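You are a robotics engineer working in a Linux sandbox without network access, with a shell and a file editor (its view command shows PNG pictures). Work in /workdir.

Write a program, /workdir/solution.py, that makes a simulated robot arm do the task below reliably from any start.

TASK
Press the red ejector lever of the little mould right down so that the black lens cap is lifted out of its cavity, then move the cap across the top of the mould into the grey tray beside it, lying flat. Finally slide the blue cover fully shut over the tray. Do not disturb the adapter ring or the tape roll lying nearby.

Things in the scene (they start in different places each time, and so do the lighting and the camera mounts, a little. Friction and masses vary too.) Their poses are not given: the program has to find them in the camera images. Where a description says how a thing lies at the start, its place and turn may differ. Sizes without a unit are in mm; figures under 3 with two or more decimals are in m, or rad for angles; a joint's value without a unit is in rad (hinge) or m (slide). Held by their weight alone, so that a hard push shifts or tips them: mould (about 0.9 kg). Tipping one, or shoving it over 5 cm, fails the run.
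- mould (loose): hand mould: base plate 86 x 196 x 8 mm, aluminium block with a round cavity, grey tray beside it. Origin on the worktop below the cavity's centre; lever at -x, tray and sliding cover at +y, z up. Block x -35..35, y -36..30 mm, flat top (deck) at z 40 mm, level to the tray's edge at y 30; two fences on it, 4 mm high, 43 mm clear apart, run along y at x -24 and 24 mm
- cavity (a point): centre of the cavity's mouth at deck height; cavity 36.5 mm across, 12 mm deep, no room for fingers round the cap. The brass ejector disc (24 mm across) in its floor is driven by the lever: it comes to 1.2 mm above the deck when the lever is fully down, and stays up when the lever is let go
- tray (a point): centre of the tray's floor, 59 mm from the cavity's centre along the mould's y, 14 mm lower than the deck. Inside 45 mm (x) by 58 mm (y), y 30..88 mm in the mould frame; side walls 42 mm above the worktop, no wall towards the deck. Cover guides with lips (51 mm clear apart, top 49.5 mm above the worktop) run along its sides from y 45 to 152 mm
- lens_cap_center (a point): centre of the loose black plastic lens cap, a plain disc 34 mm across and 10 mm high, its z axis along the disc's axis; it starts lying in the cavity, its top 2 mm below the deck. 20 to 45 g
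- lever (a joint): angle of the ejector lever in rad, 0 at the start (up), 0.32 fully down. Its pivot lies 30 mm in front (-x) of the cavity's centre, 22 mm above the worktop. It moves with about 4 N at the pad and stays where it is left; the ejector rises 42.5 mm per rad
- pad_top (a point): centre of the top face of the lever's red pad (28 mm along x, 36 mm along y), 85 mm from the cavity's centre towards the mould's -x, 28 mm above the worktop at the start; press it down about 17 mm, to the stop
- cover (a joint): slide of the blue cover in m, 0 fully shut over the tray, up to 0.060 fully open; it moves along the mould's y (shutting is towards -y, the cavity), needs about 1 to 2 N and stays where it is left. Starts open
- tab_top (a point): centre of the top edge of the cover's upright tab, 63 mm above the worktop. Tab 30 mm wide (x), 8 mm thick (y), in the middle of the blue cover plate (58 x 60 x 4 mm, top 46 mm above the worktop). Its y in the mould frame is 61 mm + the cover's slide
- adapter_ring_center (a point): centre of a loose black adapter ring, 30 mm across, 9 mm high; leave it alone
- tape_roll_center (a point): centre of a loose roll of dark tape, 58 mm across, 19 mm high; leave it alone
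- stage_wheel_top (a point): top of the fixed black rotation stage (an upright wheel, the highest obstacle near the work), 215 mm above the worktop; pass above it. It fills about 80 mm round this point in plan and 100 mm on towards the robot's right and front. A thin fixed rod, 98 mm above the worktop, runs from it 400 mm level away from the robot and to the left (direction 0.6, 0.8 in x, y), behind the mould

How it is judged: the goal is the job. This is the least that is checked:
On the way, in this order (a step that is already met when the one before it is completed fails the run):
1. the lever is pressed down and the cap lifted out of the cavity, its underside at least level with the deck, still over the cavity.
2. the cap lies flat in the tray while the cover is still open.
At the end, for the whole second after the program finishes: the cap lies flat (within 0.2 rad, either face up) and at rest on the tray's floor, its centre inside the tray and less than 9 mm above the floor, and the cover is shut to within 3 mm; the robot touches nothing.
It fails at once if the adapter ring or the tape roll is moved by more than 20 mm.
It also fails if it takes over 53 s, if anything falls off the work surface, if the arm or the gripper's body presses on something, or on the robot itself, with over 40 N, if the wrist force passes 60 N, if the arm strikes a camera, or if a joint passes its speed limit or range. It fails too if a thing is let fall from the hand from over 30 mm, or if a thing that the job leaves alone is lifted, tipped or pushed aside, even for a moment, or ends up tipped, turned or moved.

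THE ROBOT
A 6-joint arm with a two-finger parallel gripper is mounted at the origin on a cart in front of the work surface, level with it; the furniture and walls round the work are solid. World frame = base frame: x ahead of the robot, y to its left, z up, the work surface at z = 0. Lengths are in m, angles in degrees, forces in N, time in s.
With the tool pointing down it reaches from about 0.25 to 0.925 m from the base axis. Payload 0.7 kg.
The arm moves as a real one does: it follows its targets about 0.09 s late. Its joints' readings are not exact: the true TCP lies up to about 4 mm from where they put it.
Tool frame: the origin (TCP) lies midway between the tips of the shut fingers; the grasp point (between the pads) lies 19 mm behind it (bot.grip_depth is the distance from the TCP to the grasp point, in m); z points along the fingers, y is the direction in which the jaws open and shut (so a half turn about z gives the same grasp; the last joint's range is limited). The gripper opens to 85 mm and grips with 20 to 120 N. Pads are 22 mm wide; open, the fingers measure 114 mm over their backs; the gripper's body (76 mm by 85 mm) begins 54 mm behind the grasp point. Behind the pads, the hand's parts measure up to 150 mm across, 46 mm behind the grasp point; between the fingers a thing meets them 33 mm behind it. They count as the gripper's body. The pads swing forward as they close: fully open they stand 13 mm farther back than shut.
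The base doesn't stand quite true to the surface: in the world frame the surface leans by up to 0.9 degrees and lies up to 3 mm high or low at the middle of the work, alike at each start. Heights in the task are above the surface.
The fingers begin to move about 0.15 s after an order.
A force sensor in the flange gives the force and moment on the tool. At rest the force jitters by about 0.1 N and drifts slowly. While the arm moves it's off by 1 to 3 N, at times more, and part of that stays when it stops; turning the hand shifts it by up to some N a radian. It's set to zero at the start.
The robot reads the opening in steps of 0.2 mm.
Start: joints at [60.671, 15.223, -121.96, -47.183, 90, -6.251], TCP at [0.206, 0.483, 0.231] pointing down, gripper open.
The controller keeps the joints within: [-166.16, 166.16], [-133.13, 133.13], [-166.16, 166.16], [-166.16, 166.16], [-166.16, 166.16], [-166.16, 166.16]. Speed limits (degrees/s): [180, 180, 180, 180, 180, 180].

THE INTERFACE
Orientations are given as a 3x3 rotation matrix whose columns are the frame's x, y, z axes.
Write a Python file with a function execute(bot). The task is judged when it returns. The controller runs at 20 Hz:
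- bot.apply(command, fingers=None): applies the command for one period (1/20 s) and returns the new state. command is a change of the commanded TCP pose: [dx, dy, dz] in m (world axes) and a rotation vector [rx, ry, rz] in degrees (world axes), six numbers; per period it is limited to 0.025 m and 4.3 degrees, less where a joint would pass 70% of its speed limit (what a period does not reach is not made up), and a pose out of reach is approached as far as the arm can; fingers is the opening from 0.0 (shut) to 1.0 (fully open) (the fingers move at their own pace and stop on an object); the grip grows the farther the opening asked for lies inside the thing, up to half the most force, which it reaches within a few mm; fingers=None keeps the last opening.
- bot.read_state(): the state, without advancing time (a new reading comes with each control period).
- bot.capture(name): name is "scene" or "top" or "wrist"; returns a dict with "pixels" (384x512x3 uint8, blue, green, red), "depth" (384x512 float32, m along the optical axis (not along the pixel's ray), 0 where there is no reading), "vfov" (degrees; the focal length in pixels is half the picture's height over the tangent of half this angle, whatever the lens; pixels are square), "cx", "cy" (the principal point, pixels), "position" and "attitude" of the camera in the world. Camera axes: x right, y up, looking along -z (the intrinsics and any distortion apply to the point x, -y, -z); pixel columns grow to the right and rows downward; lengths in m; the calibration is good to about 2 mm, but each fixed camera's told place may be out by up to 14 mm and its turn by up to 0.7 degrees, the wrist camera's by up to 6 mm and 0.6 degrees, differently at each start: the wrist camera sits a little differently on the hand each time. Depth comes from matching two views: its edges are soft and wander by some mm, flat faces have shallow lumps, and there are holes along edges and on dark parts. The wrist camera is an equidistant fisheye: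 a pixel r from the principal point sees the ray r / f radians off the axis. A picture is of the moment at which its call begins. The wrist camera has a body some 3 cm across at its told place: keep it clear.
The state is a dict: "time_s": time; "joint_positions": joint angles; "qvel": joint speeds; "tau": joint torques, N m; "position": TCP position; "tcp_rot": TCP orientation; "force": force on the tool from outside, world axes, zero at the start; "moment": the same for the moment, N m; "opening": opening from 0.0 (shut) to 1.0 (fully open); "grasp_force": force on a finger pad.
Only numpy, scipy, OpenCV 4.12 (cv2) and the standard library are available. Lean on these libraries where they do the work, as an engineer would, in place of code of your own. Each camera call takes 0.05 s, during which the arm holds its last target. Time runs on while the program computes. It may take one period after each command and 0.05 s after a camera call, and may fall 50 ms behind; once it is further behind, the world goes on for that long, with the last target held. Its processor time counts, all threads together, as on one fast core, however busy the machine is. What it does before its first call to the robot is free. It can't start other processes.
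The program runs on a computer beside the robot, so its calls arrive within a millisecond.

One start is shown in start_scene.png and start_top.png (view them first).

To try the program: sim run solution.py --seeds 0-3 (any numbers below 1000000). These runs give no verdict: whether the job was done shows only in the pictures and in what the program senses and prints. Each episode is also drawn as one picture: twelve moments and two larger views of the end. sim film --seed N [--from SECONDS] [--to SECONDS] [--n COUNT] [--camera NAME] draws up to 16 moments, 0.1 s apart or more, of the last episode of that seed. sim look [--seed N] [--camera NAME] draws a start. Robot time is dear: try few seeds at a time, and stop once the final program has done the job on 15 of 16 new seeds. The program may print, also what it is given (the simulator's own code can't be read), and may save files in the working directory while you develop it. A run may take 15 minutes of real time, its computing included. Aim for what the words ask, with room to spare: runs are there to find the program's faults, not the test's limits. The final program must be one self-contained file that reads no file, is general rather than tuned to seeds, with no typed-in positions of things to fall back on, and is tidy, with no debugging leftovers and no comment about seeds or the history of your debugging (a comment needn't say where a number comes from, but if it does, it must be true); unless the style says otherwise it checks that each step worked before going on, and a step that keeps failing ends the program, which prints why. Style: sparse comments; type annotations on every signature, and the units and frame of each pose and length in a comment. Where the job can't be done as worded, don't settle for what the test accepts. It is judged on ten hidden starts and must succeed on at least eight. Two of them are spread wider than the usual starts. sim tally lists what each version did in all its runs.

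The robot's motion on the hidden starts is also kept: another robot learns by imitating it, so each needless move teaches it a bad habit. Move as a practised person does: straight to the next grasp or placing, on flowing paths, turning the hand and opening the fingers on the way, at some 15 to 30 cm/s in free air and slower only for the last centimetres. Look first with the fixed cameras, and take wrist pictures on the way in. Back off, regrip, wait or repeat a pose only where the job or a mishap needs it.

View /workdir/start_scene.png

View /workdir/start_top.png

```bash
cd /workdir; ls -la; sim --help; sim run --help; sim look --help; sim film --help; nproc; python3 -V
```

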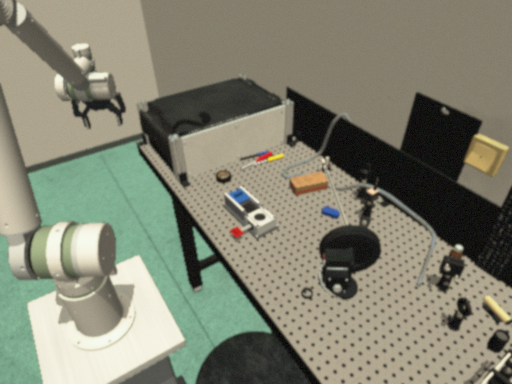

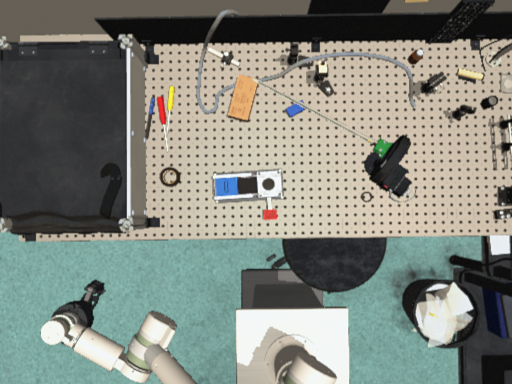

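```text
total 624
drwxr-xr-x  3 agent agent   4096 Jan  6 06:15 .
drwxr-xr-x 23 root  root    4096 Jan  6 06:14 ..
drwxr-xr-x  2 agent agent   4096 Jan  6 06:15 pics
-rw-r--r--  1 agent agent 320525 Jan  1  1970 start_scene.png
-rw-r--r--  1 agent agent 300967 Jan  1  1970 start_top.png
usage: sim [-h] {run,look,film,tally} ...

positional arguments:
  {run,look,film,tally}

options:
  -h, --help            show this help message and exit
usage: sim run [-h] [--seeds SEEDS] [--film] program

positional arguments:
  program

options:
  -h, --help     show this help message and exit
  --seeds SEEDS
  --film
usage: sim look [-h] [--seed SEED] [--camera CAMERA]

options:
  -h, --help       show this help message and exit
  --seed SEED
  --camera CAMERA
usage: sim film [-h] [--seed SEED] [--from START] [--to STOP] [--n N]
                [--camera CAMERA]

options:
  -h, --help       show this help message and exit
  --seed SEED
  --from START
  --to STOP
  --n N
  --camera CAMERA
4
Python 3.13.15
```

```bash
cd /workdir; mkdir -p data; cat > grab.py <<'E'
import numpy as np, pickle, time, os
def execute(bot):
    s=bot.read_state()
    d={n:bot.capture(n) for n in ("top","scene","wrist")}
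    d['state']=s
    print(s, bot.grip_depth, [a for a in dir(bot) if not a.startswith('_')])
    for n in ("top","scene","wrist"):
        print(n,{k:v for k,v in d[n].items() if k not in('pixels','depth')})
    k=len([f for f in os.listdir('data') if f.startswith('g')])
    pickle.dump(d,open(f'data/g{k}.pkl','wb'))
E
sim run grab.py --seeds 0-5; ls data pics; sim tally
```

```text
seed 0: ran (1.45 s)
  peaks (forces smoothed over 0.04 s; joint_speed as a share of its limit): {'wrist_N': 0.02, 'joint_speed': 0.0}
  printed:
    {'time_s': 0.0, 'joint_positions': array([  60.67066254,   15.25284324, -121.98624416,  -47.16229432,
             90.00046485,   -6.25119165]), 'qvel': array([ 0.0755069 , -0.04724518, -0.14138855, -0.12871851, -0.16235708,
           -0.01758504]), 'tau': array([-1.19510808e-01, -2.18040497e+01,  1.13122511e+01, -2.52793329e+00,
           -1.33899414e-02,  8.39409095e-03]), 'position': array([0.20563994, 0.48270418, 0.23078997]), 'tcp_rot': array([[ 3.91985806e-01,  9.19971025e-01, -6.63586894e-04],
           [ 9.19970301e-01, -3.91986337e-01, -1.16451720e-03],
           [-1.33143908e-03, -1.54006021e-04, -9.99999102e-01]]), 'force': array([0., 0., 0.]), 'moment': array([-4.96448958e-05, -6.98519544e-04,  4.22541737e-04]), 'grasp_force': 0.0, 'opening': 1.0003747072599531} 0.0187 ['PlanningError', 'apply', 'capture', 'grip_depth', 'read_state']
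    top {'vfov': 41.349870328690265, 'cx': 259.6418144580991, 'cy': 190.00286864094087, 'position': array([0.45299945, 0.06772096, 1.46129912]), 'attitude': array([[-0.0030229 ,  0.99899429, -0.04473553],
           [-0.99993201, -0.00352352, -0.01111621],
           [-0.01126265,  0.04469888,  0.99893702]])}
    scene {'vfov': 53.74257544860343, 'cx': 257.468965207097, 'cy': 195.70585930107654, 'position': array([ 0.05830677, -0.68922728,  0.80050465]), 'attitude': array([[ 0.8505683 ,  0.34710503, -0.39503374],
           [-0.52416573,  0.49928249, -0.68990382],
           [-0.04223565,  0.79387347,  0.60661443]])}
    wrist {'vfov': 58.07644326406741, 'cx': 257.30692926948154, 'cy': 190.2712812913547, 'position': array([0.25324832, 0.53856413, 0.37297458]), 'attitude': array([[ 0.91997519,  0.37770298,  0.10481465],
           [-0.39197342,  0.8853902 ,  0.24988203],
           [ 0.00157932, -0.27096983,  0.96258655]])}
seed 1: ran (1.45 s)
  peaks (forces smoothed over 0.04 s; joint_speed as a share of its limit): {'wrist_N': 0.02, 'joint_speed': 0.0}
  printed:
    {'time_s': 0.0, 'joint_positions': array([  60.67076325,   15.25293553, -121.9863846 ,  -47.16239456,
             90.0004933 ,   -6.25092529]), 'qvel': array([-0.04135958,  0.03513754, -0.11646294, -0.0654164 ,  0.16284584,
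            0.12987361]), 'tau': array([-1.14985061e-01, -2.18314169e+01,  1.13225804e+01, -2.52483392e+00,
            9.67226133e-03,  1.94809349e-02]), 'position': array([0.2056386 , 0.48270389, 0.23078844]), 'tcp_rot': array([[ 3.91988464e-01,  9.19969892e-01, -6.65150389e-04],
           [ 9.19969165e-01, -3.91988998e-01, -1.16629117e-03],
           [-1.33368439e-03, -1.54745165e-04, -9.99999099e-01]]), 'force': array([0., 0., 0.]), 'moment': array([0.00809624, 0.00539718, 0.00305075]), 'grasp_force': 0.0, 'opening': 1.0003747072599531} 0.0187 ['PlanningError', 'apply', 'capture', 'grip_depth', 'read_state']
    top {'vfov': 41.349870328690265, 'cx': 259.6418144580991, 'cy': 190.00286864094087, 'position': array([0.44282896, 0.06018133, 1.45042064]), 'attitude': array([[-0.01905045,  0.9996005 , -0.02087869],
           [-0.99975557, -0.01927943, -0.01082131],
           [-0.01121952,  0.02066744,  0.99972345]])}
    scene {'vfov': 53.74257544860343, 'cx': 257.468965207097, 'cy': 195.70585930107654, 'position': array([ 0.07791503, -0.66844632,  0.79566779]), 'attitude': array([[ 0.85391037,  0.32305015, -0.4080143 ],
           [-0.52024622,  0.50962237, -0.68529476],
           [-0.01345136,  0.7974482 ,  0.60323745]])}
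    wrist {'vfov': 58.07644326406741, 'cx': 257.30692926948154, 'cy': 190.2712812913547, 'position': array([0.25324678, 0.53856492, 0.37297245]), 'attitude': array([[ 0.91997519,  0.37770298,  0.10481465],
           [-0.39197342,  0.8853902 ,  0.24988203],
           [ 0.00157932, -0.27096983,  0.96258655]])}
seed 2: ran (1.45 s)
  peaks (forces smoothed over 0.04 s; joint_speed as a share of its limit): {'wrist_N': 0.02, 'joint_speed': 0.0}
  printed:
    {'time_s': 0.0, 'joint_positions': array([  60.67089879,   15.25293898, -121.98631983,  -47.16230371,
             90.00038374,   -6.25084449]), 'qvel': array([-0.06243429, -0.07037664,  0.13531976,  0.00259223,  0.08095829,
           -0.14185053]), 'tau': array([-1.19435835e-01, -2.18498134e+01,  1.13114355e+01, -2.52834934e+00,
           -1.14962252e-02, -1.49873579e-02]), 'position': array([0.20563791, 0.48270434, 0.2307886 ]), 'tcp_rot': array([[ 3.91987585e-01,  9.19970267e-01, -6.63732925e-04],
           [ 9.19969539e-01, -3.91988117e-01, -1.16767869e-03],
           [-1.33440510e-03, -1.52898522e-04, -9.99999098e-01]]), 'force': array([0., 0., 0.]), 'moment': array([-0.00012429,  0.00117621,  0.00088697]), 'grasp_force': 0.0, 'opening': 1.0003747072599531} 0.0187 ['PlanningError', 'apply', 'capture', 'grip_depth', 'read_state']
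    top {'vfov': 41.349870328690265, 'cx': 259.6418144580991, 'cy': 190.00286864094087, 'position': array([0.43629659, 0.04837507, 1.48811983]), 'attitude': array([[-0.03074835,  0.99844508, -0.04649699],
           [-0.99935732, -0.03156737, -0.01698378],
           [-0.01842516,  0.04594489,  0.99877404]])}
    scene {'vfov': 53.74257544860343, 'cx': 257.468965207097, 'cy': 195.70585930107654, 'position': array([ 0.0510817 , -0.68309005,  0.80127418]), 'attitude': array([[ 0.85832869,  0.31943945, -0.40153492],
           [-0.51300615,  0.51928362, -0.68349778],
           [-0.00982564,  0.79265564,  0.60959043]])}
    wrist {'vfov': 58.07644326406741, 'cx': 257.30692926948154, 'cy': 190.2712812913547, 'position': array([0.25323655, 0.5385721 , 0.3729651 ]), 'attitude': array([[ 0.91997519,  0.37770298,  0.10481465],
           [-0.39197342,  0.8853902 ,  0.24988203],
           [ 0.00157932, -0.27096983,  0.96258655]])}
seed 3: ran (1.45 s)
  peaks (forces smoothed over 0.04 s; joint_speed as a share of its limit): {'wrist_N': 0.02, 'joint_speed': 0.0}
  printed:
    {'time_s': 0.0, 'joint_positions': array([  60.67080112,   15.25292086, -121.98642042,  -47.16231515,
             90.00062884,   -6.25097835]), 'qvel': array([-0.09026578,  0.08978503,  0.04634573,  0.03623313, -0.05482877,
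           -0.10216374]), 'tau': array([-1.36903379e-01, -2.18807214e+01,  1.13067338e+01, -2.50493519e+00,
           -1.64786831e-03, -2.94683340e-03]), 'position': array([0.20563755, 0.48270377, 0.23078809]), 'tcp_rot': array([[ 3.91987003e-01,  9.19970512e-01, -6.68071536e-04],
           [ 9.19969786e-01, -3.91987541e-01, -1.16666280e-03],
           [-1.33517109e-03, -1.57288973e-04, -9.99999096e-01]]), 'force': array([0., 0., 0.]), 'moment': array([-0.00637372,  0.0009983 ,  0.00485885]), 'grasp_force': 0.0, 'opening': 1.0003747072599531} 0.0187 ['PlanningError', 'apply', 'capture', 'grip_depth', 'read_state']
    top {'vfov': 41.349870328690265, 'cx': 259.6418144580991, 'cy': 190.00286864094087, 'position': array([0.45058311, 0.04852915, 1.48128126]), 'attitude': array([[-0.01223062,  0.99951718, -0.02856262],
           [-0.99987051, -0.01252372, -0.01010549],
           [-0.01045832,  0.02843532,  0.99954092]])}
    scene {'vfov': 53.74257544860343, 'cx': 257.468965207097, 'cy': 195.70585930107654, 'position': array([ 0.06326142, -0.66966627,  0.80622091]), 'attitude': array([[ 0.87471057,  0.28438731, -0.39243507],
           [-0.48444416,  0.53640959, -0.69107062],
           [ 0.01397422,  0.79459965,  0.60697291]])}
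    wrist {'vfov': 58.07644326406741, 'cx': 257.30692926948154, 'cy': 190.2712812913547, 'position': array([0.25324462, 0.53856734, 0.37297388]), 'attitude': array([[ 0.91997519,  0.37770298,  0.10481465],
           [-0.39197342,  0.8853902 ,  0.24988203],
           [ 0.00157932, -0.27096983,  0.96258655]])}
seed 4: ran (1.45 s)
  peaks (forces smoothed over 0.04 s; joint_speed as a share of its limit): {'wrist_N': 0.02, 'joint_speed': 0.0}
  printed:
    {'time_s': 0.0, 'joint_positions': array([  60.67078698,   15.25293977, -121.98634827,  -47.1622344 ,
             90.00051431,   -6.25098521]), 'qvel': array([-0.02747257,  0.04536521, -0.02021836, -0.13381841, -0.09944426,
            0.02261507]), 'tau': array([-1.23075497e-01, -2.18660063e+01,  1.13066403e+01, -2.52007306e+00,
           -3.01605804e-02, -1.13745125e-02]), 'position': array([0.20563818, 0.48270375, 0.23078819]), 'tcp_rot': array([[ 3.91987120e-01,  9.19970463e-01, -6.66564352e-04],
           [ 9.19969735e-01, -3.91987656e-01, -1.16806044e-03],
           [-1.33586610e-03, -1.55354382e-04, -9.99999096e-01]]), 'force': array([0., 0., 0.]), 'moment': array([ 0.00113065, -0.00211469,  0.0098957 ]), 'grasp_force': 0.0, 'opening': 1.0003747072599531} 0.0187 ['PlanningError', 'apply', 'capture', 'grip_depth', 'read_state']
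    top {'vfov': 41.349870328690265, 'cx': 259.6418144580991, 'cy': 190.00286864094087, 'position': array([0.44662612, 0.05731019, 1.44346824]), 'attitude': array([[-0.03818908,  0.99816392, -0.0470147 ],
           [-0.99925049, -0.03844397, -0.00452897],
           [-0.00632808,  0.04680651,  0.99888393]])}
    scene {'vfov': 53.74257544860343, 'cx': 257.468965207097, 'cy': 195.70585930107654, 'position': array([ 0.06898349, -0.66150306,  0.82461009]), 'attitude': array([[ 0.85639035,  0.33366814, -0.39403191],
           [-0.51622393,  0.53792385, -0.66644638],
           [-0.01041276,  0.77414695,  0.63292028]])}
    wrist {'vfov': 58.07644326406741, 'cx': 257.30692926948154, 'cy': 190.2712812913547, 'position': array([0.25324963, 0.53856242, 0.3729729 ]), 'attitude': array([[ 0.91997519,  0.37770298,  0.10481465],
           [-0.39197342,  0.8853902 ,  0.24988203],
           [ 0.00157932, -0.27096983,  0.96258655]])}
seed 5: ran (1.45 s)
  peaks (forces smoothed over 0.04 s; joint_speed as a share of its limit): {'wrist_N': 0.02, 'joint_speed': 0.0}
  printed:
    {'time_s': 0.0, 'joint_positions': array([  60.67080871,   15.25283299, -121.98637446,  -47.16246872,
             90.00053344,   -6.25111175]), 'qvel': array([ 0.03691964,  0.18370372, -0.05454038, -0.20921986,  0.03064234,
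           -0.0202422 ]), 'tau': array([-1.21011147e-01, -2.19042568e+01,  1.12857365e+01, -2.51045388e+00,
           -3.57619970e-02,  9.76236608e-03]), 'position': array([0.20563828, 0.48270448, 0.23078966]), 'tcp_rot': array([[ 3.91984743e-01,  9.19971478e-01, -6.64162759e-04],
           [ 9.19970756e-01, -3.91985275e-01, -1.16310536e-03],
           [-1.33036577e-03, -1.55090762e-04, -9.99999103e-01]]), 'force': array([0., 0., 0.]), 'moment': array([-0.00952353, -0.00334953, -0.00081249]), 'grasp_force': 0.0, 'opening': 1.0003747072599531} 0.0187 ['PlanningError', 'apply', 'capture', 'grip_depth', 'read_state']
    top {'vfov': 41.349870328690265, 'cx': 259.6418144580991, 'cy': 190.00286864094087, 'position': array([0.42371525, 0.05565395, 1.47592049]), 'attitude': array([[-0.02528305,  0.99817327, -0.05487152],
           [-0.99963699, -0.02575495, -0.0079099 ],
           [-0.00930867,  0.05465161,  0.99846209]])}
    scene {'vfov': 53.74257544860343, 'cx': 257.468965207097, 'cy': 195.70585930107654, 'position': array([ 0.06901796, -0.65648764,  0.79878667]), 'attitude': array([[ 0.84482554,  0.33441872, -0.41765287],
           [-0.53457288,  0.49490446, -0.68505577],
           [-0.0223972 ,  0.80201851,  0.59687911]])}
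    wrist {'vfov': 58.07644326406741, 'cx': 257.30692926948154, 'cy': 190.2712812913547, 'position': array([0.25323726, 0.53857198, 0.37296683]), 'attitude': array([[ 0.91997519,  0.37770298,  0.10481465],
           [-0.39197342,  0.8853902 ,  0.24988203],
           [ 0.00157932, -0.27096983,  0.96258655]])}
6 run
data:
g0.pkl
g1.pkl
g2.pkl
g3.pkl
g4.pkl
g5.pkl

pics:
version 1, grab.py: 6 runs, on seeds 0-5; peak wrist force 0 N, highest fall 0 mm, largest shift of a thing to be left alone 0 mm
The program as it stands hasn't run.
```

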